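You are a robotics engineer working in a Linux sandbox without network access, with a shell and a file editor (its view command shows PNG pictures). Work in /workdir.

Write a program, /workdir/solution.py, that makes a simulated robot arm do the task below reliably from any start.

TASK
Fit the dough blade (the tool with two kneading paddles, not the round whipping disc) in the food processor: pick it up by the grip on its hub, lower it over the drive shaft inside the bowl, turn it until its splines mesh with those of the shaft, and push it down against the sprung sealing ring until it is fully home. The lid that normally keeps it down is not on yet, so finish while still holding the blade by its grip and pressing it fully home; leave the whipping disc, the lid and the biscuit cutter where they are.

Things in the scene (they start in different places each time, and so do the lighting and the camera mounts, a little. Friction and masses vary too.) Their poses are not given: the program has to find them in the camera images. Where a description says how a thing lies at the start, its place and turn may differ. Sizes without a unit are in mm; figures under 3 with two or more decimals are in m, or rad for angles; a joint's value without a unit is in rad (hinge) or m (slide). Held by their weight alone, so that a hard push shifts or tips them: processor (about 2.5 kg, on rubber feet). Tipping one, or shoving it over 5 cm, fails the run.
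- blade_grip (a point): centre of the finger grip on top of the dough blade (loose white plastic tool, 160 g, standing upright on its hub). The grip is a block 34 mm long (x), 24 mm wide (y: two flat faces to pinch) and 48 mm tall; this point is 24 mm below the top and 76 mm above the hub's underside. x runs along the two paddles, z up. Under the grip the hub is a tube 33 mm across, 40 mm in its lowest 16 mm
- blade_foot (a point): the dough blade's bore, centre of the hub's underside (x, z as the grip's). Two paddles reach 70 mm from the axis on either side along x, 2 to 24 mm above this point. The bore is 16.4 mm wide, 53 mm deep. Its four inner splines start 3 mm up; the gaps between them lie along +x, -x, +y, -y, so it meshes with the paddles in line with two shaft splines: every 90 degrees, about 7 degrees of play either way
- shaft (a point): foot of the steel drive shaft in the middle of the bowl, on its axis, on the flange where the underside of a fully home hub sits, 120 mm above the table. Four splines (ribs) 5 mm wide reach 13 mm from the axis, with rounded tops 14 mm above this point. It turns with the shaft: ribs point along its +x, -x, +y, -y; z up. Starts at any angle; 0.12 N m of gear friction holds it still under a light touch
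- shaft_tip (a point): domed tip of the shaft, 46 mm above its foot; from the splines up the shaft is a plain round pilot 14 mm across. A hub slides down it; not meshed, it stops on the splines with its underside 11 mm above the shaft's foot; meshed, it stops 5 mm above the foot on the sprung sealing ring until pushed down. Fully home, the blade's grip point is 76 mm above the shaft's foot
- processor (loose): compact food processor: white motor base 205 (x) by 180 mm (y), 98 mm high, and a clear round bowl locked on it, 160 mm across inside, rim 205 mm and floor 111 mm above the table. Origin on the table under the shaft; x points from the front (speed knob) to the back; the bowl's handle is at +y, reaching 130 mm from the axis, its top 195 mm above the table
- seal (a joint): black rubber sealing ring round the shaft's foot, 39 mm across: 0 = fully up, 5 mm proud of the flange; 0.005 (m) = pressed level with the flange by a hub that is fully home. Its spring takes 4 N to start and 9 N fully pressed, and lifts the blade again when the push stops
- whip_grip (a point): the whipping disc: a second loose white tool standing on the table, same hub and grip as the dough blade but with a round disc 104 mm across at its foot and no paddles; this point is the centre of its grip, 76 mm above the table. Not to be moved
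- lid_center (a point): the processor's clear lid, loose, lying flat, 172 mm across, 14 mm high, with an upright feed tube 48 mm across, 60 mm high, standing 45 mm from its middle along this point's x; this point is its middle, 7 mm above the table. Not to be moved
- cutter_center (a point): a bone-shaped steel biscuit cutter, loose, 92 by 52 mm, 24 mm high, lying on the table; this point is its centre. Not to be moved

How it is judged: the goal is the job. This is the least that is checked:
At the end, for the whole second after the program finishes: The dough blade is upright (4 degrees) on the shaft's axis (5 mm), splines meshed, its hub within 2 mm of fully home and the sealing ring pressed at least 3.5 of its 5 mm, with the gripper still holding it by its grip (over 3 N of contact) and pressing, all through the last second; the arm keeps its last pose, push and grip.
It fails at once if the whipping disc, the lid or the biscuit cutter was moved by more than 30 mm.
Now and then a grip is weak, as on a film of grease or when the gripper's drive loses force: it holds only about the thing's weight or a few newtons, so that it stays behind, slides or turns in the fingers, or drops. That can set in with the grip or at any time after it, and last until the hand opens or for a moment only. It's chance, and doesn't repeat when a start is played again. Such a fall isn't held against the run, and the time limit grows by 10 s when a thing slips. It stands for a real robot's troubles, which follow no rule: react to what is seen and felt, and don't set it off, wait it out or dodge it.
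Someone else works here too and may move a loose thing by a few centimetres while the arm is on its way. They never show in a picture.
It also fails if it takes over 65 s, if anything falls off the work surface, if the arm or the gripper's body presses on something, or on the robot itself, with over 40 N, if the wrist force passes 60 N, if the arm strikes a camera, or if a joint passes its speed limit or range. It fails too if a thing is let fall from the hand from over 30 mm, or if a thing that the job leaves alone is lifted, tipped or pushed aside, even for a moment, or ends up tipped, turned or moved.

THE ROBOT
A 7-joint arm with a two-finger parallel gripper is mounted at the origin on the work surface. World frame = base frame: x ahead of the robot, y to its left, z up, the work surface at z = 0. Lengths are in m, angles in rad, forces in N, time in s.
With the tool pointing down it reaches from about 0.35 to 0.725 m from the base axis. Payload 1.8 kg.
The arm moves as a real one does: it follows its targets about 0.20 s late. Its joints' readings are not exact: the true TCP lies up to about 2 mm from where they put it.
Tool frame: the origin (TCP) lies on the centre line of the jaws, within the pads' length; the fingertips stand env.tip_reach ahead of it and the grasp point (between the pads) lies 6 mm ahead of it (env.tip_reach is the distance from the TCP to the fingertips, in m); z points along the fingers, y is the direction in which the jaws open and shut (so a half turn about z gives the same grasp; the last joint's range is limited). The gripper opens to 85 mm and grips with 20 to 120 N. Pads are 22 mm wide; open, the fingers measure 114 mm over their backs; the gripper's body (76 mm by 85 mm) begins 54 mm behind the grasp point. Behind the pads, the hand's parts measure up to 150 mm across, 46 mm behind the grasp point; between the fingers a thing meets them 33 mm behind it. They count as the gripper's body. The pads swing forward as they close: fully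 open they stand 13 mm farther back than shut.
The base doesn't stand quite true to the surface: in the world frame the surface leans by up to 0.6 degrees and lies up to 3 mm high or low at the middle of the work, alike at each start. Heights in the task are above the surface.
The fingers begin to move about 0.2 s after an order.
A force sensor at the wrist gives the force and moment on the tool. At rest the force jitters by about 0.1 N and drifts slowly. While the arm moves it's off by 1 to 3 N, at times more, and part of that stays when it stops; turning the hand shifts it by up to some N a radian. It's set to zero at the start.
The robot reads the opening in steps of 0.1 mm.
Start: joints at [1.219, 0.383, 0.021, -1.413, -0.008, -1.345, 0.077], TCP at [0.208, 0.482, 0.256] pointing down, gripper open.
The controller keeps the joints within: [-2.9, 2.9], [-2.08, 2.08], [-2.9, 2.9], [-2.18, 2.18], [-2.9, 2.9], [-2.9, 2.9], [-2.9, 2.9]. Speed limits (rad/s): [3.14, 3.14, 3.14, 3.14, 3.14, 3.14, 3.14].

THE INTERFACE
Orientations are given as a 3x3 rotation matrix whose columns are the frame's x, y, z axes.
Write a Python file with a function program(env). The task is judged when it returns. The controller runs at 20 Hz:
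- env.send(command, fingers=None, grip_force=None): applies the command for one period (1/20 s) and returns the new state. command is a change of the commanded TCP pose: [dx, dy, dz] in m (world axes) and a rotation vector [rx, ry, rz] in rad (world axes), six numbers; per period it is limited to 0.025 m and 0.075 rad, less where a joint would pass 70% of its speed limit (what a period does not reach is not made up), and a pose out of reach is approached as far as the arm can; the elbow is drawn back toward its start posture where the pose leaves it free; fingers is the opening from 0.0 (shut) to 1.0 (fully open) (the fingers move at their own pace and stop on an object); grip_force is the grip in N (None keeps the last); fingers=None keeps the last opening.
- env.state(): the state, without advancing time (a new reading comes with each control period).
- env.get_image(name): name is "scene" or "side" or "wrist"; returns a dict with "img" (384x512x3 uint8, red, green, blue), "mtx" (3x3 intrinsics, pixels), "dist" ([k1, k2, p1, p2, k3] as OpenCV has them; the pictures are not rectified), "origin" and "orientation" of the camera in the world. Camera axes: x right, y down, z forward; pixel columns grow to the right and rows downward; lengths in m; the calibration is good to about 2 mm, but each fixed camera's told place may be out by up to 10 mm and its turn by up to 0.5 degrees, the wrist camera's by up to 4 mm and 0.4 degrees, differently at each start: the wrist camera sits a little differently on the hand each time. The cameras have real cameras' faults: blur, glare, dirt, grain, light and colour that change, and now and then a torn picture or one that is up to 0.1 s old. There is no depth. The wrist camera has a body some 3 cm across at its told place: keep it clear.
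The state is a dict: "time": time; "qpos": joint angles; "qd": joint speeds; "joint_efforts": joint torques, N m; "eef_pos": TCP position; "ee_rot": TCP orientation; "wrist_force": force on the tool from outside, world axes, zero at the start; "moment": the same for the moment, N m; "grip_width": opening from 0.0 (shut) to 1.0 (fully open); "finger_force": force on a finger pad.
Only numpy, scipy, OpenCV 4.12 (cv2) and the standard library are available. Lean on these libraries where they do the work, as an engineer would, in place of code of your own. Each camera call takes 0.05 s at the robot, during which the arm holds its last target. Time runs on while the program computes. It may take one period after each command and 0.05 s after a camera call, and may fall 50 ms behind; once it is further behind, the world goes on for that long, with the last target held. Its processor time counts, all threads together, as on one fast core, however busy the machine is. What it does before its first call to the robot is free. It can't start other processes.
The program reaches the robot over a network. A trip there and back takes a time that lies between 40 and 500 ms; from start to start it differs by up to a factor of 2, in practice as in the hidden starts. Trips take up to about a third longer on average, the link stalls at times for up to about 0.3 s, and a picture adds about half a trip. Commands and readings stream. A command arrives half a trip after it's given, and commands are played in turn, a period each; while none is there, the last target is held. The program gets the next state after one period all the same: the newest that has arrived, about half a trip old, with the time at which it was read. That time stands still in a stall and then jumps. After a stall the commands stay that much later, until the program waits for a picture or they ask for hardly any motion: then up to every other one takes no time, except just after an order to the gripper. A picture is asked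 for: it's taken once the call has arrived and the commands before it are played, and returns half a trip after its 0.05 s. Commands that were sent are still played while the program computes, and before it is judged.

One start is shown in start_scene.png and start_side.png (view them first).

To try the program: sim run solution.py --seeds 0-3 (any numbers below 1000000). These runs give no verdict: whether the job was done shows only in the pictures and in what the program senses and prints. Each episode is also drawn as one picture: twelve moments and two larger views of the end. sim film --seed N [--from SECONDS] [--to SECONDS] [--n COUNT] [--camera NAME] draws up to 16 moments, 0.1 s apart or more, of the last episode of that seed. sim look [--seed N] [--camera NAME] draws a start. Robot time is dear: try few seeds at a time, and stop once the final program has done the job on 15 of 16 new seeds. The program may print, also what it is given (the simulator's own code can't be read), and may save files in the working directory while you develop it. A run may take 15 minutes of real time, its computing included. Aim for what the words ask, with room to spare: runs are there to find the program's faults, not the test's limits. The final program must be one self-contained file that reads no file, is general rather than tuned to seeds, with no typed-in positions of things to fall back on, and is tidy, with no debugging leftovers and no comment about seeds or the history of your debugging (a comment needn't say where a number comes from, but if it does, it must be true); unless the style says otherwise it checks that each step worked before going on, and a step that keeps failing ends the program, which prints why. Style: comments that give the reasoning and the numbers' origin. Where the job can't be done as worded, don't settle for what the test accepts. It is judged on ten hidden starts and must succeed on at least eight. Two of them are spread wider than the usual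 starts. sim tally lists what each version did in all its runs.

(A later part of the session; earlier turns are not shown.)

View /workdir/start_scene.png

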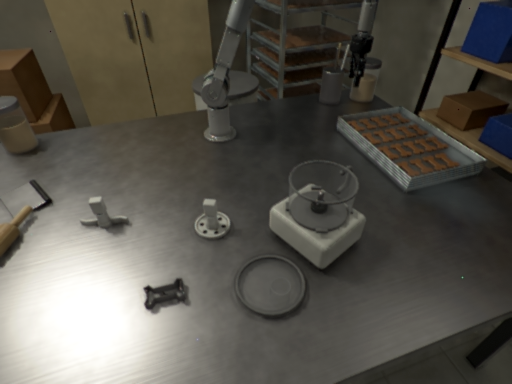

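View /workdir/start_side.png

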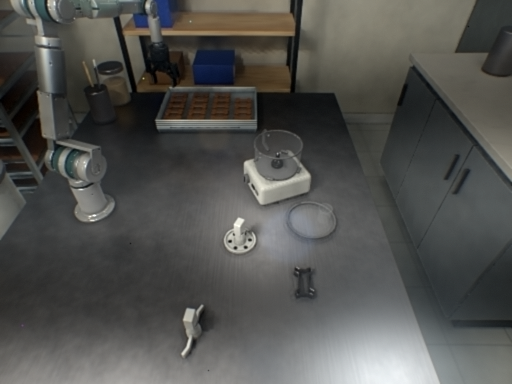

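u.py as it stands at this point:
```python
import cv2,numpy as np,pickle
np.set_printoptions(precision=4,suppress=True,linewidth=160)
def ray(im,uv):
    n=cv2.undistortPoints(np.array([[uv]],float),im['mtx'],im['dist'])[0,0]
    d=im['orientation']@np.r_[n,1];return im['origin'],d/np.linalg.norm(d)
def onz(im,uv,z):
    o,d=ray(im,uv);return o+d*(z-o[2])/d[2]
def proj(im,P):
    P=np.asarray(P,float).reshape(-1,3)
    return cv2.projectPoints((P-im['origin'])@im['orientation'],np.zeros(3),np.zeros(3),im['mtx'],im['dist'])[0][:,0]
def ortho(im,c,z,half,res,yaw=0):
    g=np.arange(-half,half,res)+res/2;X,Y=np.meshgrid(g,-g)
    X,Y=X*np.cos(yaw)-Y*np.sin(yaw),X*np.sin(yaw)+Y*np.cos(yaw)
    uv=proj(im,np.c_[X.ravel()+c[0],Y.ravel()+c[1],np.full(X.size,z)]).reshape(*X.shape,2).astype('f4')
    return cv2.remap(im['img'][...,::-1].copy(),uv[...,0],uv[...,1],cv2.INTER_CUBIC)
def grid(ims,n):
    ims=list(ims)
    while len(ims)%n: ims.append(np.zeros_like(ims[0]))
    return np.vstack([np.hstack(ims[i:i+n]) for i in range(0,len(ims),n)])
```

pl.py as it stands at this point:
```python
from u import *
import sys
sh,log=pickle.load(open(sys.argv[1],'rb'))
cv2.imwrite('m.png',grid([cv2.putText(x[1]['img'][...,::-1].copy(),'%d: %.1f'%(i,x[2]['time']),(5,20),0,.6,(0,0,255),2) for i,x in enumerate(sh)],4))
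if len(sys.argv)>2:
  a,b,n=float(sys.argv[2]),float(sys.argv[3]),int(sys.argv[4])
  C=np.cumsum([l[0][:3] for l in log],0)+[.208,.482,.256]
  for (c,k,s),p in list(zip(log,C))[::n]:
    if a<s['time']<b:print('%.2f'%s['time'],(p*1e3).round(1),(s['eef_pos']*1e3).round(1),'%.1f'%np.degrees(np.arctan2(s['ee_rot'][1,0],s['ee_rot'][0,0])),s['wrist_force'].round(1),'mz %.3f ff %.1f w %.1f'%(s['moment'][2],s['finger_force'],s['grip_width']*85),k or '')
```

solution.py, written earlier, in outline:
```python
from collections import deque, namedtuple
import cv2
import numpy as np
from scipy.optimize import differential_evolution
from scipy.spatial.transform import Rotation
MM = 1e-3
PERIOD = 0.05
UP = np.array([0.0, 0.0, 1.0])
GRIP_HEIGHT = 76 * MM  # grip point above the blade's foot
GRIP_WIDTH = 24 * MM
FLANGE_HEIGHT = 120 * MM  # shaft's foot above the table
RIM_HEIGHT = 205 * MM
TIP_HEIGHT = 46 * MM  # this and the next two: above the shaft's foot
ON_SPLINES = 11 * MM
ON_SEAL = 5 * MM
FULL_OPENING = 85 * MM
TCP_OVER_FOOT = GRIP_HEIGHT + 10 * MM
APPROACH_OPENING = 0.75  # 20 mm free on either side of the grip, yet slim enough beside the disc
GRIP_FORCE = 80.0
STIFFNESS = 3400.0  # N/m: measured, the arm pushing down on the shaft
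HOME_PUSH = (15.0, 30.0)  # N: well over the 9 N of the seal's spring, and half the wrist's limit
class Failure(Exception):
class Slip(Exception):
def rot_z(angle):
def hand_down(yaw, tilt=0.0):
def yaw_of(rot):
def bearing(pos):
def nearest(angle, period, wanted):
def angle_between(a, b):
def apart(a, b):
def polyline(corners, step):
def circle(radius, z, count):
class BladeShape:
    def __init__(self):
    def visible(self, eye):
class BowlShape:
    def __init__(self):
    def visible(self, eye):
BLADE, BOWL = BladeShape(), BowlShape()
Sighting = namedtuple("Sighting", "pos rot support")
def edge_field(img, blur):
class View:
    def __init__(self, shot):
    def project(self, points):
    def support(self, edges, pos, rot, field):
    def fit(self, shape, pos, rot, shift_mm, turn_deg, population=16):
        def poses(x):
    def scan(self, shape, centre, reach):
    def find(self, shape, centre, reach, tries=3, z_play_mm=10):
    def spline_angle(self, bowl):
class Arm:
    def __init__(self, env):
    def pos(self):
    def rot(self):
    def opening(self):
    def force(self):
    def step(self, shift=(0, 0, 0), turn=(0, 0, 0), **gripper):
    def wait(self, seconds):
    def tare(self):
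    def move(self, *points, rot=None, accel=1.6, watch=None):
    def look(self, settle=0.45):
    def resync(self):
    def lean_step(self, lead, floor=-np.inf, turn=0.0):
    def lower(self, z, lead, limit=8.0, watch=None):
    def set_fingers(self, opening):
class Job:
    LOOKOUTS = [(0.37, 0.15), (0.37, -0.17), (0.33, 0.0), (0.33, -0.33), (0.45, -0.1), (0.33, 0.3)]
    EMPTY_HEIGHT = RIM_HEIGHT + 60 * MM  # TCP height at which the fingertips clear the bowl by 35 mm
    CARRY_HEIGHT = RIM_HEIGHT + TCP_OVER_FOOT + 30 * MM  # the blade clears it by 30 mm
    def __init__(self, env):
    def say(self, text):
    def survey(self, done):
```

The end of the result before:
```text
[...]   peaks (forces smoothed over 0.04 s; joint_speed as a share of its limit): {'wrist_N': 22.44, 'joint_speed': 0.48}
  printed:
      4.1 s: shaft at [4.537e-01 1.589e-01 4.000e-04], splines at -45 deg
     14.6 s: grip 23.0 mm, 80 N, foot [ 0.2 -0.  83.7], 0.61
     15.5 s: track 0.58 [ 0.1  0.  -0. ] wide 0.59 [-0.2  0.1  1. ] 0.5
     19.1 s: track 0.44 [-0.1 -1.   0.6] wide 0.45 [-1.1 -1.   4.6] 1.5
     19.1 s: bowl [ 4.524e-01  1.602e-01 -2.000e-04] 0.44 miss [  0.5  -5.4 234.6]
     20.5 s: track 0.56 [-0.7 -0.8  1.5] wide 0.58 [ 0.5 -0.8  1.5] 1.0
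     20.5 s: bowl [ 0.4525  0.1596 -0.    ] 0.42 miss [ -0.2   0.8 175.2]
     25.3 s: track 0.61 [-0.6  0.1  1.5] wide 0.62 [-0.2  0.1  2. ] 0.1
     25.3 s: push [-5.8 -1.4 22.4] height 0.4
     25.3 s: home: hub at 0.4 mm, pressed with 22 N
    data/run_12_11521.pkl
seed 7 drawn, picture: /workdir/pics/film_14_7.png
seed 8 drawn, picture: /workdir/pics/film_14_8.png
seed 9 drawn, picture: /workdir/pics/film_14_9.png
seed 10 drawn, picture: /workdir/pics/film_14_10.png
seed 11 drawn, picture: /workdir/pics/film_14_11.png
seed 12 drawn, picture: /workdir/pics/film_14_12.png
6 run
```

```bash
cd /workdir; python3 -c "
from u import *
from scipy.spatial.transform import Rotation as Ro
for f in ['run_11_9190','run_9_9189','run_12_11521']:
  sh,log=pickle.load(open('data/'+f+'.pkl','rb'))
  for n,i,s in sh:
    R=s['ee_rot'];print('%.1f'%s['time'],(R.T@(i['origin']-s['eef_pos'])*1e3).round(1),np.degrees(Ro.from_matrix(R.T@i['orientation']).as_rotvec()).round(2),s['qd'].round(3))
"; python3 pl.py data/run_11_9190.pkl 17 35 4
```

View /workdir/m.png

```text
2.5 [  73.9   -5.6 -117.6] [-13.45 -13.42  89.3 ] [-0.028 -0.002  0.025  0.    -0.     0.004 -0.005]
4.6 [  74.2   -5.8 -118.7] [-13.32 -13.24  89.21] [-0.023  0.001  0.028  0.    -0.023 -0.003  0.016]
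7.6 [  74.4   -5.2 -120.8] [-13.2  -13.16  89.33] [-0.028 -0.     0.046 -0.012 -0.027  0.005  0.022]
8.8 [  74.2   -5.8 -117.8] [-13.36 -13.38  89.28] [-0.022 -0.009  0.035 -0.    -0.018 -0.001  0.017]
13.9 [  74.6   -5.6 -118.3] [-13.35 -13.34  89.28] [-0.004 -0.004  0.006 -0.006 -0.004  0.006  0.003]
14.9 [  74.4   -5.7 -118. ] [-13.33 -13.32  89.28] [-0.003 -0.003  0.005  0.004 -0.002 -0.005  0.003]
18.5 [  75.8   -3.7 -118.8] [-13.34 -13.04  89.5 ] [ 0.037  0.004 -0.016  0.002  0.026 -0.    -0.009]
19.9 [  74.8   -4.8 -118.5] [-13.22 -13.58  89.39] [ 0.015  0.005 -0.003  0.    -0.019 -0.004 -0.001]
21.0 [  68.7  -17.  -115.6] [-13.4  -14.22  88.02] [ 0.005 -0.013 -0.087  0.002  0.042  0.079 -0.   ]
22.4 [  75.5   -4.1 -118.2] [-13.35 -13.39  89.43] [ 0.015 -0.001 -0.012  0.001  0.006  0.001  0.   ]
23.7 [  73.    -7.9 -118.5] [-13.44 -13.63  89.07] [ 0.02  -0.002 -0.02  -0.002 -0.057  0.009  0.001]
24.8 [  74.7   -5.5 -118.9] [-13.28 -13.25  89.28] [ 0.01   0.005 -0.011  0.     0.009  0.002 -0.007]
34.8 [  74.6   -5.7 -118.4] [-13.36 -13.33  89.3 ] [ 0.002 -0.002 -0.001 -0.003 -0.001  0.004  0.   ]
37.0 [  74.7   -5.3 -118.4] [-13.3  -13.21  89.34] [-0.005  0.001  0.011  0.003  0.002 -0.005  0.001]
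41.4 [  74.5   -5.6 -118.4] [-13.33 -13.32  89.29] [-0.002 -0.002  0.004 -0.005 -0.002  0.004  0.003]
43.0 [  74.5   -5.6 -118.4] [-13.33 -13.33  89.29] [ 0.    -0.     0.001 -0.001 -0.003  0.     0.002]
2.4 [  74.2   -5.7 -118. ] [-13.37 -13.37  89.3 ] [-0.075 -0.007  0.064  0.     0.002  0.013 -0.012]
4.3 [  73.9   -6.3 -118.9] [-13.3  -13.18  89.16] [-0.031 -0.001  0.041  0.    -0.021 -0.003  0.023]
5.9 [  74.6   -5.6 -118. ] [-13.38 -13.48  89.33] [-0.04  -0.008  0.029 -0.007 -0.012  0.008 -0.   ]
7.6 [  74.9   -5.4 -118.8] [-13.4  -13.04  89.21] [-0.114 -0.006  0.077 -0.005  0.005 -0.002 -0.051]
10.5 [  74.7   -5.8 -117.7] [-13.34 -13.38  89.26] [-0.041 -0.034  0.072 -0.018 -0.059  0.008  0.038]
16.0 [  74.6   -5.8 -118.4] [-13.38 -13.27  89.25] [-0.008 -0.004  0.013 -0.004 -0.004 -0.     0.006]
16.9 [  74.4   -5.7 -118.1] [-13.33 -13.32  89.29] [-0.005 -0.003  0.009  0.002 -0.006 -0.004  0.005]
20.5 [  72.3   -3.  -118.5] [-13.32 -13.37  89.61] [ 0.082  0.005 -0.059  0.015 -0.022  0.003 -0.021]
21.9 [  74.1   -5.1 -118.9] [-13.21 -13.35  89.35] [ 0.044  0.004 -0.06   0.001 -0.018  0.006 -0.016]
26.6 [  74.5   -5.6 -118.4] [-13.33 -13.34  89.29] [ 0.006 -0.    -0.008  0.     0.005  0.002 -0.003]
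2.4 [  74.2   -5.7 -117.9] [-13.39 -13.38  89.3 ] [-0.068 -0.006  0.06   0.    -0.006  0.011 -0.012]
4.1 [  74.4   -5.9 -119.1] [-13.33 -13.18  89.2 ] [-0.051  0.001  0.054 -0.011  0.005  0.001  0.019]
5.6 [  74.3   -5.6 -117.8] [-13.39 -13.38  89.28] [-0.034 -0.005  0.033  0.003 -0.004  0.001 -0.001]
7.3 [  74.5   -5.2 -118.6] [-13.37 -13.3   89.35] [-0.126 -0.007  0.073 -0.006  0.021  0.013 -0.048]
10.5 [  74.7   -5.6 -117.4] [-13.37 -13.4   89.28] [-0.03  -0.034  0.075 -0.021 -0.045  0.007  0.031]
14.6 [  74.6   -5.7 -118.3] [-13.35 -13.32  89.29] [-0.008 -0.005  0.016 -0.008 -0.013  0.005  0.007]
15.5 [  74.4   -5.8 -118. ] [-13.33 -13.33  89.28] [-0.005 -0.004  0.012  0.002 -0.009 -0.003  0.005]
19.1 [  73.6   -4.1 -118.4] [-13.38 -13.28  89.48] [ 0.077  0.01  -0.04   0.026  0.073  0.002 -0.013]
20.5 [  74.5   -5.1 -118.8] [-13.4  -13.22  89.31] [ 0.044  0.007 -0.047 -0.001  0.018  0.002 -0.013]
25.3 [  74.5   -5.6 -118.4] [-13.33 -13.33  89.29] [ 0.008  0.    -0.011 -0.     0.003  0.003 -0.002]
17.16 [518.6 233.1 319.1] [516.9 112.2 323.4] -7.9 [-0.6  4.  -0.6] mz -0.023 ff 78.7 w 23.1 
17.35 [519.2 266.2 318.9] [517.3 187.6 323.1] -7.7 [-0.8  4.4 -1.3] mz -0.025 ff 78.7 w 23.1 
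17.55 [519.3 274.7 318.9] [516.8 241.6 322.8] -7.7 [-1.7  3.4 -1.2] mz -0.018 ff 78.7 w 23.1 
17.75 [519.3 274.8 318.9] [517.6 267.3 321.5] -7.7 [-1.3  3.5 -1.7] mz -0.024 ff 78.7 w 23.1 
17.95 [519.3 274.8 318.9] [518.5 274.2 319.9] -7.6 [-1.1  2.6 -1.3] mz -0.021 ff 78.7 w 23.1 
18.69 [519.5 274.8 318.6] [518.9 275.1 319.2] -7.6 [-1.   2.7 -1.3] mz -0.021 ff 78.7 w 23.1 
18.88 [527.3 274.9 301.4] [519.4 274.4 319.2] -7.7 [-1.   2.6 -1.4] mz -0.020 ff 78.7 w 23.1 
19.09 [533.2 275.1 288.6] [520.5 276.4 313.8] -7.4 [-1.8  2.4 -0.6] mz -0.021 ff 78.7 w 23.1 
19.28 [533.2 275.1 288.5] [528.7 276.4 296.9] -7.5 [-0.8  2.7 -1.7] mz -0.028 ff 78.7 w 23.1 
19.49 [533.2 275.1 288.5] [535.1 269.7 290.7] -8.2 [-1.2  2.7  0.4] mz -0.016 ff 79.0 w 23.1 
20.13 [530.1 275.5 289.1] [535.1 271.6 290.2] -7.8 [-1.3  1.2  5.5] mz -0.105 ff 79.6 w 23.1 
20.32 [526.6 276.1 289.8] [535.  271.7 290.1] -7.8 [-1.2  0.8  5.3] mz -0.116 ff 79.5 w 23.1 
20.52 [526.6 276.1 289.8] [531.8 274.8 289.9] -7.6 [0.1 2.2 4.9] mz -0.038 ff 79.5 w 23.1 
20.73 [526.6 276.1 289.8] [521.  286.9 286.2] -6.7 [ 0.2  3.5 -3. ] mz -0.020 ff 78.7 w 23.1 
21.38 [520.1 276.8 300.6] [525.1 278.7 289.8] -7.3 [-0.8  2.8 -1.3] mz -0.023 ff 78.7 w 23.1 
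21.57 [509.9 278.1 317.6] [526.3 273.9 292.9] -7.8 [-0.2  2.1 -1.5] mz -0.027 ff 78.7 w 23.1 
21.77 [509.6 278.1 318.2] [515.4 278.9 307.4] -7.6 [-1.4  2.9 -1.4] mz -0.026 ff 78.7 w 23.1 
21.98 [509.6 278.1 318.2] [508.2 282.  316.8] -7.3 [-1.7  3.1 -1.5] mz -0.028 ff 78.7 w 23.1 
22.62 [509.3 278.2 318.1] [509.4 277.8 318.2] -7.7 [-1.2  2.8 -1.3] mz -0.019 ff 78.7 w 23.1 
22.82 [497.9 280.6 316.6] [509.4 278.3 318.3] -7.7 [-1.2  2.6 -1.1] mz -0.018 ff 78.7 w 23.1 
23.02 [495.3 281.2 316.2] [506.1 278.5 317.1] -7.9 [-0.2  3.  -2.1] mz -0.033 ff 78.7 w 23.1 
23.23 [495.3 281.2 316.2] [490.7 287.6 316.1] -7.5 [-3.3  3.4 -2.4] mz -0.013 ff 78.7 w 23.1 
23.42 [495.3 281.2 316.2] [493.  283.2 316.5] -7.6 [-1.6  2.9 -1.8] mz -0.011 ff 78.7 w 23.1 
24.02 [495.8 284.  308.4] [495.1 281.1 316.5] -7.7 [-1.3  2.7 -1.7] mz -0.020 ff 78.7 w 23.1 
24.22 [495.8 284.1 308.3] [495.  282.1 315.2] -7.6 [-1.3  2.7 -1.7] mz -0.020 ff 78.7 w 23.1 
24.43 [495.8 284.1 308.3] [495.1 283.9 311.2] -7.6 [-1.4  3.  -2. ] mz -0.020 ff 78.7 w 23.1 
25.02 [496.1 284.  308.2] [495.4 284.  308.3] -7.6 [-1.1  3.  -1.6] mz -0.021 ff 78.7 w 23.1 
25.23 [496.5 283.9 308.1] [495.4 284.  308.2] -7.6 [-1.3  2.7 -1.6] mz -0.020 ff 78.7 w 23.1 
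25.41 [496.5 283.9 304.1] [495.6 283.7 307.6] -7.6 [-1.3  2.7 -1.7] mz -0.014 ff 78.7 w 23.1 
25.62 [496.5 283.9 301. ] [496.  283.9 307.2] -7.6 [-1.5  2.7 -1.7] mz -0.018 ff 78.7 w 23.1 
25.82 [496.5 283.9 299.2] [496.8 284.7 304.2] -7.6 [-1.3  2.7 -1.9] mz -0.015 ff 78.7 w 23.1 
26.02 [496.5 283.9 295.9] [496.6 284.2 301.8] -7.6 [-1.3  2.7 -1.5] mz -0.016 ff 78.7 w 23.1 
26.06 [496.5 283.9 294.9] [496.5 284.2 301.2] -7.6 [-1.2  2.7 -1.3] mz -0.013 ff 78.7 w 23.1 
26.42 [496.5 283.9 290.5] [496.3 284.1 296.5] -7.6 [-1.1  2.9 -1.7] mz -0.024 ff 78.7 w 23.1 
26.62 [496.5 283.9 289.3] [496.2 284.1 295.5] -7.6 [-1.1  2.9 -1.8] mz -0.030 ff 78.7 w 23.1 
26.82 [496.5 283.9 287.1] [496.1 284.1 292.4] -7.6 [-1.3  3.2 -1.9] mz -0.026 ff 78.7 w 23.1 
27.02 [496.5 283.9 284.4] [496.2 284.  290.3] -7.6 [-1.5  2.8 -1.8] mz -0.020 ff 78.7 w 23.1 
27.21 [496.5 283.9 283.1] [496.3 284.  288.7] -7.6 [-1.1  2.6 -1.7] mz -0.020 ff 78.7 w 23.1 
27.41 [496.5 283.9 283.1] [496.2 284.1 285.8] -7.6 [-1.1  2.7 -1.8] mz -0.019 ff 78.7 w 23.1 
27.62 [496.5 283.9 275.1] [496.2 284.1 284. ] -7.6 [-1.3  2.8 -1.8] mz -0.022 ff 78.7 w 23.1 
27.82 [496.5 283.9 273.2] [496.3 284.  283.2] -7.6 [-1.   2.9 -1.6] mz -0.023 ff 78.7 w 23.1 
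28.01 [496.5 283.9 269.6] [496.2 284.1 278.5] -7.6 [-1.5  3.1 -1.9] mz -0.018 ff 78.7 w 23.1 
28.23 [496.5 283.9 264.6] [496.2 284.  274.3] -7.6 [-1.6  2.6 -1.7] mz -0.017 ff 78.7 w 23.1 
28.41 [496.5 283.9 262.3] [496.3 284.  271.8] -7.6 [-1.3  2.9 -1.8] mz -0.017 ff 78.7 w 23.1 
28.62 [496.5 283.9 262.1] [496.1 284.1 266.7] -7.6 [-1.   2.7 -1.9] mz -0.020 ff 78.7 w 23.1 
28.81 [496.5 283.9 260.1] [496.2 284.  263.9] -7.6 [-1.4  2.7 -1.8] mz -0.015 ff 78.7 w 23.1 
29.02 [496.5 283.9 256.8] [496.2 284.  262.6] -7.6 [-1.2  2.7 -1.8] mz -0.029 ff 78.7 w 23.1 
29.22 [496.5 283.9 255.7] [496.3 284.  260.6] -7.6 [-1.7  2.9 -1.8] mz -0.014 ff 78.7 w 23.1 
29.42 [496.5 283.9 252.2] [496.2 284.  257.7] -7.6 [-1.4  2.7 -1.8] mz -0.025 ff 78.7 w 23.1 
29.62 [496.5 283.9 250.2] [496.2 284.1 255.3] -7.6 [-1.4  2.7 -1.7] mz -0.015 ff 78.7 w 23.1 
29.82 [496.5 283.9 247.3] [496.2 284.  252.6] -7.6 [-1.4  2.7 -1.7] mz -0.024 ff 78.7 w 23.1 
30.02 [496.5 283.9 244.9] [496.2 284.1 250.1] -7.6 [-1.3  2.4 -1.4] mz -0.016 ff 78.7 w 23.1 
30.22 [496.5 283.9 242.1] [496.2 284.1 247.5] -7.6 [-1.3  2.7 -1.7] mz -0.015 ff 78.7 w 23.1 
30.42 [496.5 283.9 239.8] [496.2 284.1 244.9] -7.6 [-1.4  2.7 -1.6] mz -0.022 ff 78.7 w 23.1 
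30.62 [496.5 283.9 237. ] [496.2 284.  242.3] -7.6 [-1.2  2.8 -1.6] mz -0.025 ff 78.7 w 23.1 
30.82 [496.5 283.9 234.6] [496.1 283.6 240. ] -7.6 [-2.8  2.1 -0.1] mz -0.098 ff 79.0 w 23.1 
31.02 [496.5 283.9 232. ] [496.5 282.  237.1] -7.6 [-3.3  0.3 -1. ] mz -0.200 ff 78.9 w 23.1 
31.21 [496.4 283.8 229.4] [496.8 281.7 234.9] -7.6 [-3.5 -0.2 -0.3] mz -0.259 ff 79.0 w 23.1 
31.42 [496.4 283.8 227. ] [497.2 281.2 232.2] -7.8 [-3.4 -0.7 -0.6] mz -0.260 ff 79.0 w 23.1 
31.62 [496.4 283.6 224.6] [497.4 280.8 230. ] -7.9 [-3.3 -0.3 -0.3] mz -0.261 ff 79.0 w 23.1 
31.82 [496.3 283.5 222.3] [497.6 280.7 227.7] -7.7 [-3.4 -1.4  0.2] mz -0.325 ff 79.0 w 23.1 
32.02 [496.3 283.4 220.1] [497.8 280.5 225.5] -7.6 [-3.3 -2.4  0.4] mz -0.384 ff 79.1 w 23.1 
32.22 [496.2 283.1 218.2] [498.  280.3 223.6] -7.5 [-3.6 -2.8  1.9] mz -0.417 ff 79.2 w 23.1 
32.42 [496.2 282.9 216.6] [498.3 280.2 222.2] -7.3 [-4.8 -3.   3.7] mz -0.430 ff 79.5 w 23.1 
32.62 [496.1 282.6 215.5] [498.4 280.2 221.2] -7.3 [-6.  -2.8  6.1] mz -0.456 ff 79.8 w 23.1 
32.82 [495.9 282.4 214.7] [498.5 280.1 220.4] -7.2 [-6.5 -3.1  8.1] mz -0.467 ff 80.0 w 23.1 
33.02 [495.6 282.1 214.1] [498.5 280.  219.9] -7.2 [-7.1 -3.1  9.7] mz -0.470 ff 80.2 w 23.1 
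33.22 [495.4 281.9 213.7] [498.5 280.  219.6] -7.1 [-7.6 -3.  10.9] mz -0.473 ff 80.3 w 23.1 
33.42 [495.1 281.6 213.5] [498.5 279.9 219.3] -7.1 [-8.  -2.7 12.3] mz -0.458 ff 80.5 w 23.1 
33.62 [494.8 281.4 213.2] [498.5 279.9 219.1] -7.1 [-7.8 -2.6 13.3] mz -0.454 ff 80.6 w 23.1 
33.82 [494.5 281.1 213. ] [498.5 279.9 218.9] -7.0 [-8.  -2.4 13.8] mz -0.452 ff 80.8 w 23.1 
34.02 [494.1 280.9 212.8] [498.5 279.8 218.7] -7.0 [-8.  -2.3 14.9] mz -0.438 ff 81.0 w 23.1 
34.22 [493.8 280.7 212.6] [498.4 279.8 218.5] -7.0 [-8.1 -2.1 15.5] mz -0.422 ff 81.2 w 23.1 
34.42 [493.5 280.5 212.4] [498.4 279.8 218.3] -6.9 [-8.1 -1.9 16.6] mz -0.410 ff 81.4 w 23.1
```

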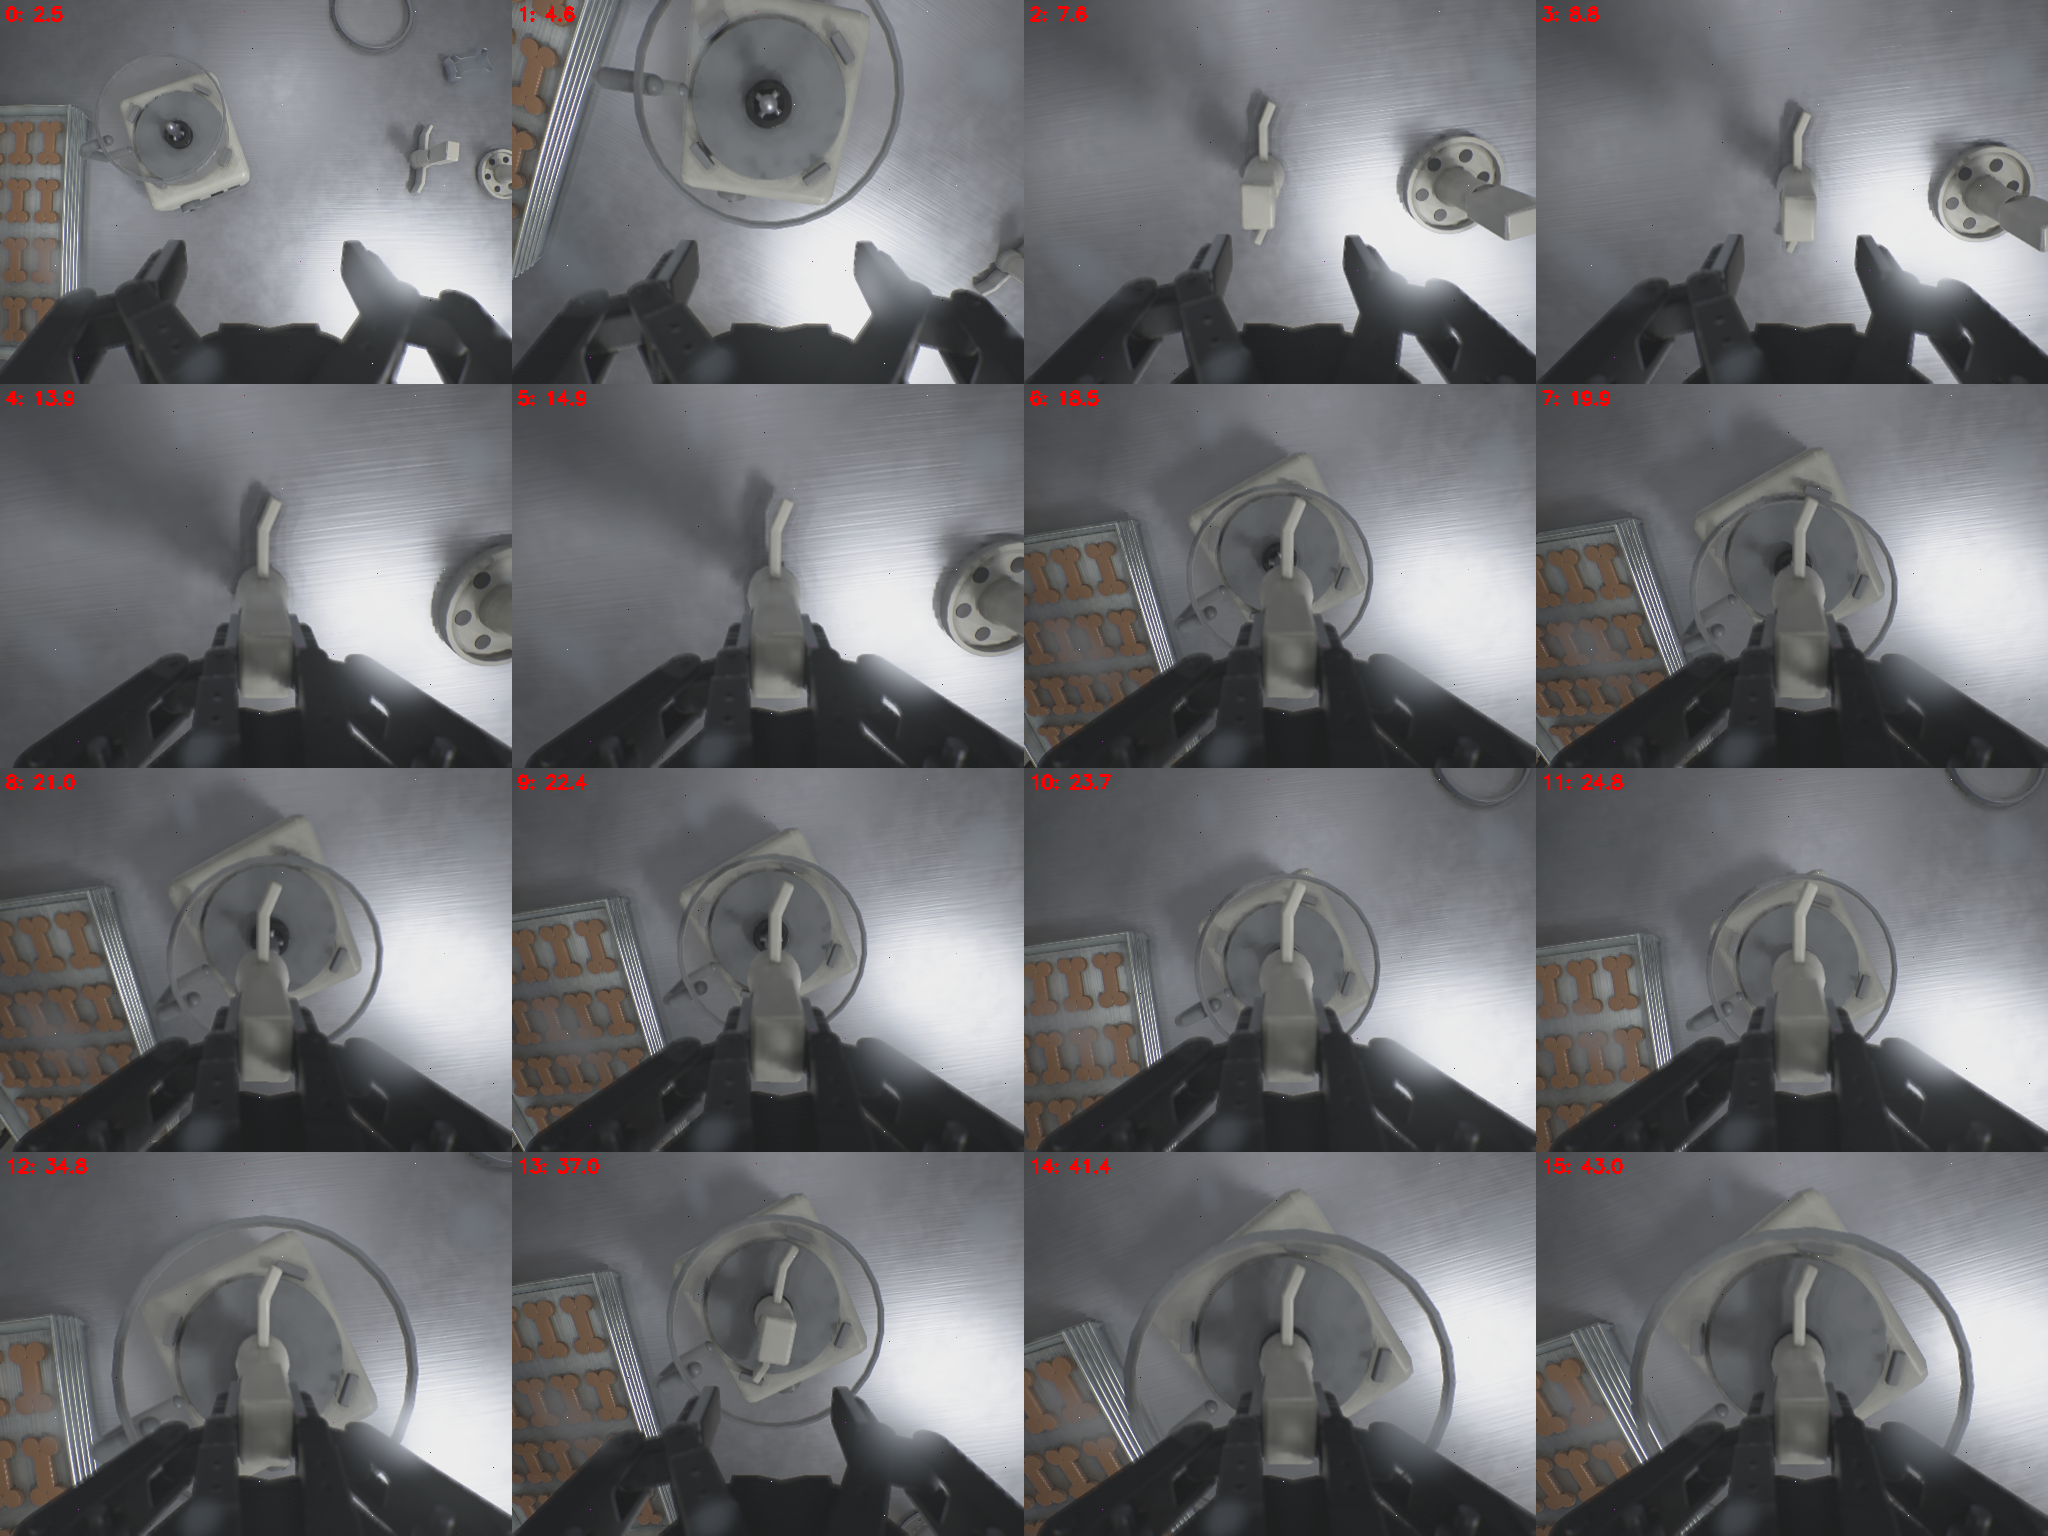

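```bash
cd /workdir; cat > t3.py <<'E'
from u import *
import solution as S, glob,sys,time
from solution import *
MP=np.array([74.5,-5.6,-118.4])*1e-3;MR=Rotation.from_rotvec(np.radians([-13.33,-13.33,89.29])).as_matrix()
def held_views(f):
    sh,log=pickle.load(open(f,'rb'));out=[]
    for n,i,s in sh:
        if 22<s['grip_width']*85<25:
            j=dict(i);j['origin']=MP;j['orientation']=MR;out.append((View(j),s))
        elif out and out[0][1]['finger_force']>50: break
        else: out=[]
    return out
if __name__=='__main__':
  R0=np.diag([1.,-1,-1])
  if len(sys.argv)>1:
    B=BLADE;c=[(16.3,11.6),(-16.3,11.6),(-16.3,-11.6),(16.3,-11.6)]
    ex=[polyline([(x,-10,99.3),(x,10,99.3)],.8) for x in (16.3,-16.3)]
    tip=polyline([(71.4,-5,22),(68.6,-12,22)],.8);root=polyline([(17,-3,19),(17,3,19)],1)
    B.edges=np.vstack([B.edges,*ex,tip,tip*[-1,-1,1,-1,-1,1],circle(20,1,48)])
  for f in sorted(glob.glob('data/run_*')):
    V=held_views(f);sh,log=pickle.load(open(f,'rb'));g=V[0][1]['eef_pos'][2]
    ref=V[0][0].fit(BLADE,np.array([0,0,.085]),R0,[6,6,8],[0,0,3]);print(f,(ref.pos*1e3).round(1),'%.2f'%ref.support,'touch %.1f'%((log[-1][2]['eef_pos'][2]-g-.12)*1e3))
    for v,s in V[1:]:
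        r=[]
        for d in (0,4,8,-8,-15):
            r.append('%.2f'%v.fit(BLADE,ref.pos+[0,0,d*1e-3],ref.rot,[1,.7,1],[0,0,0]).support)
        m=v.fit(BLADE,ref.pos+[0,0,.012],ref.rot,[10,.7,26],[0,12,0],population=30)
        m2=v.fit(BLADE,ref.pos+[0,0,.012],ref.rot,[1.5,.7,26],[0,0,0],population=30)
        print('    ',r,'wide %.2f'%m.support,((m.pos-ref.pos)*1e3).round(1),'%.1f'%np.degrees(angle_between(m.rot,ref.rot)),' z %.2f'%m2.support,((m2.pos-ref.pos)*1e3).round(1))
E
python3 t3.py; echo; python3 t3.py w
```

```text
data/run_10_9191.pkl [ 0.7 -2.1 83.5] 0.52 touch 0.8
     ['0.51', '0.49', '0.49', '0.44', '0.35'] wide 0.52 [-0.7  0.1  3.2] 0.8  z 0.50 [-0.9  0.5  6.4]
     ['0.47', '0.47', '0.46', '0.37', '0.28'] wide 0.48 [-1.5 -0.7  2.3] 1.5  z 0.47 [-0.7 -0.4  6. ]
     ['0.48', '0.49', '0.48', '0.38', '0.28'] wide 0.52 [-0.  -0.7  4.6] 2.8  z 0.50 [-0.8 -0.5  6.1]
     ['0.53', '0.52', '0.50', '0.46', '0.32'] wide 0.54 [-0.4 -0.6  1.4] 0.9  z 0.52 [-0.8 -0.5  3.4]
data/run_11_9190.pkl [ 0.8 -1.2 82.9] 0.55 touch -0.6
     ['0.49', '0.47', '0.48', '0.39', '0.28'] wide 0.53 [0.6 0.7 5.4] 3.9  z 0.50 [-0.4  0.1  0.7]
     ['0.47', '0.47', '0.44', '0.37', '0.27'] wide 0.53 [0.9 0.7 3.7] 2.8  z 0.47 [-0.4  0.3  0.8]
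     ['0.50', '0.49', '0.45', '0.38', '0.29'] wide 0.54 [0.9 0.7 2.6] 2.1  z 0.50 [-0.2  0.4  0.5]
     ['0.49', '0.47', '0.44', '0.37', '0.27'] wide 0.52 [0.8 0.6 2.7] 2.0  z 0.50 [-0.4  0.2  0.8]
     ['0.47', '0.47', '0.44', '0.38', '0.28'] wide 0.51 [1.1 0.7 3.7] 3.0  z 0.47 [-0.3  0.2  0.6]
     ['0.47', '0.53', '0.50', '0.43', '0.32'] wide 0.55 [-0.1  0.7  5.9] 0.6  z 0.53 [-0.7  0.7  5.2]
     ['0.48', '0.54', '0.50', '0.43', '0.33'] wide 0.56 [-0.1  0.7  5.9] 0.7  z 0.54 [-0.7  0.7  5.2]
     ['0.49', '0.56', '0.51', '0.44', '0.34'] wide 0.57 [-0.4  0.7  5.4] 0.3  z 0.56 [-0.8  0.7  5.1]
data/run_12_11521.pkl [ 0.4 -0.  83.1] 0.62 touch -2.3
     ['0.58', '0.53', '0.44', '0.46', '0.33'] wide 0.59 [-0.3  0.  -0.7] 0.5  z 0.58 [-0.   0.1  0.4]
     ['0.56', '0.52', '0.43', '0.46', '0.30'] wide 0.58 [ 0.2  0.2 -0.2] 1.2  z 0.57 [-0.5  0.1 -1.4]
     ['0.58', '0.52', '0.43', '0.48', '0.32'] wide 0.59 [ 0.3  0.  -0.7] 1.0  z 0.59 [-0.2 -0.1 -1.7]
     ['0.62', '0.54', '0.44', '0.51', '0.33'] wide 0.62 [-1.2 -0.2 -3.4] 1.7  z 0.62 [-0.5 -0.  -1.4]
data/run_13_11405.pkl [ 0.5  0.8 85. ] 0.46 touch -1.9
     ['0.43', '0.40', '0.37', '0.32', '0.24'] wide 0.44 [-0.  -0.1  2.1] 0.8  z 0.43 [-0.3 -0.   0.2]
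     ['0.44', '0.40', '0.33', '0.33', '0.30'] wide 0.46 [1.6 0.  0.5] 1.8  z 0.45 [ 1.3  0.  -1.6]
     ['0.51', '0.46', '0.38', '0.43', '0.31'] wide 0.56 [ 0.8  0.1 -2.9] 0.5  z 0.55 [ 0.2  0.1 -3. ]
     ['0.52', '0.48', '0.38', '0.43', '0.35'] wide 0.53 [ 0.2  0.1 -1.4] 0.6  z 0.52 [0.5 0.1 0.1]
data/run_6_7001.pkl [ 3.1  1.5 77. ] 0.48 touch 0.4
     ['0.48', '0.34', '0.31', '0.37', '0.22'] wide 0.49 [ 1.4 -0.1 -0.1] 0.9  z 0.47 [ 0.6 -0.1 -0.9]
     ['0.41', '0.38', '0.35', '0.36', '0.19'] wide 0.45 [ 0.8 -0.5  2.5] 1.4  z 0.41 [ 1.4 -0.3 -0.4]
     ['0.45', '0.40', '0.37', '0.40', '0.21'] wide 0.50 [ 1.5 -0.5  3.3] 4.0  z 0.49 [ 1.3 -0.3 -2.6]
     ['0.51', '0.42', '0.36', '0.45', '0.26'] wide 0.53 [ 0.8 -0.2 -1.6] 0.8  z 0.51 [ 0.8 -0.1 -1. ]
data/run_7_7000.pkl [ 0.3  1.3 84.5] 0.55 touch -0.3
     ['0.53', '0.45', '0.38', '0.40', '0.28'] wide 0.53 [ 0.3 -0.  -0.3] 0.1  z 0.53 [ 0.2 -0.  -0.2]
     ['0.50', '0.42', '0.33', '0.39', '0.29'] wide 0.50 [ 0.8 -0.5 -0.6] 0.2  z 0.50 [ 0.7 -0.5 -0.9]
     ['0.54', '0.44', '0.35', '0.43', '0.30'] wide 0.54 [ 0.5 -0.5 -0.4] 0.1  z 0.54 [ 0.6 -0.5 -0.7]
     ['0.52', '0.43', '0.32', '0.45', '0.35'] wide 0.52 [ 0.4 -0.4 -0.5] 0.0  z 0.52 [ 0.4 -0.4 -0.5]
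data/run_8_9193.pkl [ 0.4  1.7 84.9] 0.56 touch -1.0
     ['0.54', '0.52', '0.40', '0.34', '0.28'] wide 0.56 [0.5 0.1 2.9] 2.1  z 0.54 [0.3 0.  1.5]
     ['0.51', '0.51', '0.44', '0.32', '0.30'] wide 0.52 [ 0.4 -0.2  4. ] 0.8  z 0.52 [ 0.2 -0.2  2.5]
     ['0.55', '0.55', '0.48', '0.34', '0.31'] wide 0.56 [ 0.4 -0.2  3.6] 0.7  z 0.55 [ 0.3 -0.3  2.3]
     ['0.58', '0.57', '0.50', '0.40', '0.36'] wide 0.59 [ 0.1 -0.3 -0.6] 0.7  z 0.58 [ 0.2 -0.3  1.7]
data/run_9_9189.pkl [ 0.3 -1.3 84.5] 0.60 touch -0.6
     ['0.60', '0.54', '0.45', '0.52', '0.37'] wide 0.60 [ 0.  -0.  -0.2] 0.1  z 0.59 [ 0.1 -0.  -0. ]
     ['0.49', '0.46', '0.37', '0.45', '0.42'] wide 0.50 [-0.2  0.7 -1.9] 0.7  z 0.49 [ 0.1  0.7 -0.1]
     ['0.53', '0.50', '0.40', '0.47', '0.43'] wide 0.53 [-0.1  0.7 -1.4] 0.5  z 0.53 [ 0.1  0.7 -0.1]
     ['0.57', '0.53', '0.40', '0.51', '0.45'] wide 0.59 [-0.5  0.6 -2.5] 1.1  z 0.57 [-0.5  0.6  0.5]

data/run_10_9191.pkl [ 0.7 -2.2 83.3] 0.49 touch 0.8
     ['0.49', '0.48', '0.47', '0.45', '0.26'] wide 0.50 [0.3 0.1 4.4] 2.9  z 0.49 [-0.6  0.4  6.1]
     ['0.49', '0.43', '0.41', '0.35', '0.19'] wide 0.49 [ 0.8 -0.5  1.2] 0.6  z 0.47 [ 1.2 -0.4  1.8]
     ['0.48', '0.46', '0.45', '0.35', '0.16'] wide 0.53 [ 0.2 -0.7  4.2] 2.7  z 0.48 [ 1.  -0.7 -0.5]
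     ['0.55', '0.51', '0.47', '0.46', '0.22'] wide 0.60 [-0.1 -0.5 -1.3] 0.8  z 0.55 [ 0.4 -0.6 -0.5]
data/run_11_9190.pkl [ 1.1 -1.  82.4] 0.54 touch -0.6
     ['0.50', '0.40', '0.37', '0.37', '0.19'] wide 0.55 [0.4 0.5 5.8] 4.0  z 0.50 [ 0.   0.  -0.1]
     ['0.43', '0.41', '0.35', '0.30', '0.16'] wide 0.48 [0.6 0.5 3.3] 2.1  z 0.44 [-0.3  0.4  0.8]
     ['0.48', '0.43', '0.36', '0.31', '0.18'] wide 0.50 [0.8 0.4 2.1] 1.8  z 0.48 [ 0.   0.2 -0. ]
     ['0.46', '0.41', '0.32', '0.30', '0.17'] wide 0.48 [0.1 0.3 1.8] 0.8  z 0.46 [-0.6  0.2  1.2]
     ['0.43', '0.39', '0.33', '0.30', '0.16'] wide 0.47 [0.9 0.5 3.7] 2.9  z 0.43 [ 0.1  0.  -0.1]
     ['0.45', '0.50', '0.45', '0.40', '0.21'] wide 0.55 [0.6 0.6 4.7] 3.4  z 0.50 [-1.   0.7  5.6]
     ['0.46', '0.51', '0.46', '0.40', '0.21'] wide 0.56 [0.8 0.6 4.4] 3.4  z 0.51 [-1.   0.7  5.7]
     ['0.45', '0.56', '0.48', '0.42', '0.22'] wide 0.58 [-0.5  0.7  6. ] 0.4  z 0.56 [-0.9  0.7  5.2]
data/run_12_11521.pkl [ 0.7 -0.1 82.8] 0.60 touch -2.3
     ['0.57', '0.47', '0.34', '0.44', '0.28'] wide 0.59 [-0.3  0.  -1.4] 0.7  z 0.57 [0.1 0.1 0.1]
     ['0.53', '0.44', '0.31', '0.39', '0.20'] wide 0.54 [-0.5  0.2  0.4] 0.4  z 0.54 [-0.5  0.3  1.1]
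     ['0.54', '0.46', '0.34', '0.42', '0.22'] wide 0.58 [-0.8 -0.1 -3.6] 1.6  z 0.55 [-0.3  0.  -1.6]
     ['0.58', '0.48', '0.34', '0.44', '0.22'] wide 0.63 [-1.1 -0.1 -3.5] 1.7  z 0.59 [-0.6 -0.  -1.3]
data/run_13_11405.pkl [ 0.4  0.9 85. ] 0.45 touch -1.9
     ['0.43', '0.33', '0.30', '0.30', '0.18'] wide 0.45 [0.2 0.2 1.8] 0.8  z 0.43 [-0.2 -0.   0. ]
     ['0.38', '0.33', '0.22', '0.24', '0.20'] wide 0.46 [1.1 0.7 2.3] 2.2  z 0.40 [ 1.5  0.  -1.7]
     ['0.48', '0.42', '0.31', '0.41', '0.23'] wide 0.57 [ 1.   0.  -3.1] 0.5  z 0.57 [ 0.6  0.1 -3.8]
     ['0.51', '0.45', '0.30', '0.36', '0.27'] wide 0.52 [ 0.4  0.1 -1.4] 0.6  z 0.51 [ 0.7  0.2 -0. ]
data/run_6_7001.pkl [ 3.1  1.5 77. ] 0.47 touch 0.4
     ['0.48', '0.26', '0.22', '0.37', '0.18'] wide 0.50 [1.4 0.1 2.2] 2.3  z 0.48 [ 0.7 -0.1 -1. ]
     ['0.35', '0.29', '0.24', '0.34', '0.14'] wide 0.42 [ 1.4 -0.5  2.1] 1.6  z 0.38 [ 1.5 -0.3 -0.4]
     ['0.44', '0.34', '0.30', '0.40', '0.17'] wide 0.51 [ 1.6 -0.4  3.2] 4.0  z 0.49 [ 1.5 -0.3 -2.7]
     ['0.51', '0.36', '0.28', '0.45', '0.22'] wide 0.53 [ 1.1 -0.  -0.5] 0.4  z 0.51 [ 0.7 -0.1 -0.8]
data/run_7_7000.pkl [ 0.5  1.3 84.2] 0.55 touch -0.3
     ['0.54', '0.39', '0.26', '0.36', '0.17'] wide 0.54 [-0.  -0.   0.1] 0.0  z 0.54 [-0.  -0.1  0. ]
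     ['0.55', '0.41', '0.26', '0.36', '0.24'] wide 0.56 [ 0.6 -0.5 -0.3] 0.2  z 0.55 [ 0.3 -0.6 -0.3]
     ['0.59', '0.44', '0.28', '0.39', '0.23'] wide 0.60 [ 0.4 -0.5 -0.2] 0.2  z 0.59 [ 0.2 -0.5 -0.2]
     ['0.58', '0.42', '0.25', '0.42', '0.28'] wide 0.58 [ 0.2 -0.5 -0.1] 0.1  z 0.58 [-0.  -0.4  0. ]
data/run_8_9193.pkl [ 0.6  1.6 84.8] 0.54 touch -1.0
     ['0.53', '0.48', '0.30', '0.28', '0.23'] wide 0.61 [0.5 0.1 3. ] 2.2  z 0.53 [ 0.5 -0.  -0.5]
     ['0.48', '0.47', '0.34', '0.31', '0.32'] wide 0.52 [ 0.  -0.3 -2.1] 1.1  z 0.48 [ 0.8 -0.3 -1. ]
     ['0.52', '0.52', '0.39', '0.32', '0.34'] wide 0.56 [ 0.6 -0.4 -2.2] 0.9  z 0.53 [ 1.5 -0.3 -1.7]
     ['0.55', '0.53', '0.40', '0.38', '0.37'] wide 0.55 [ 1.7 -0.4 -4.2] 4.1  z 0.56 [ 0.4 -0.2 -1. ]
data/run_9_9189.pkl [ 0.4 -1.3 84.3] 0.60 touch -0.6
     ['0.61', '0.50', '0.34', '0.52', '0.26'] wide 0.61 [-0.2 -0.  -0.1] 0.2  z 0.61 [ 0.1 -0.  -0.1]
     ['0.50', '0.41', '0.25', '0.43', '0.32'] wide 0.53 [-0.   0.7 -2.5] 0.8  z 0.50 [ 0.5  0.7 -0.8]
     ['0.55', '0.47', '0.30', '0.45', '0.35'] wide 0.56 [-0.1  0.7 -1.5] 0.6  z 0.55 [ 0.1  0.7 -0.2]
     ['0.57', '0.49', '0.29', '0.49', '0.36'] wide 0.63 [-0.6  0.6 -2.3] 1.0  z 0.58 [-0.1  0.5  0.1]
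```

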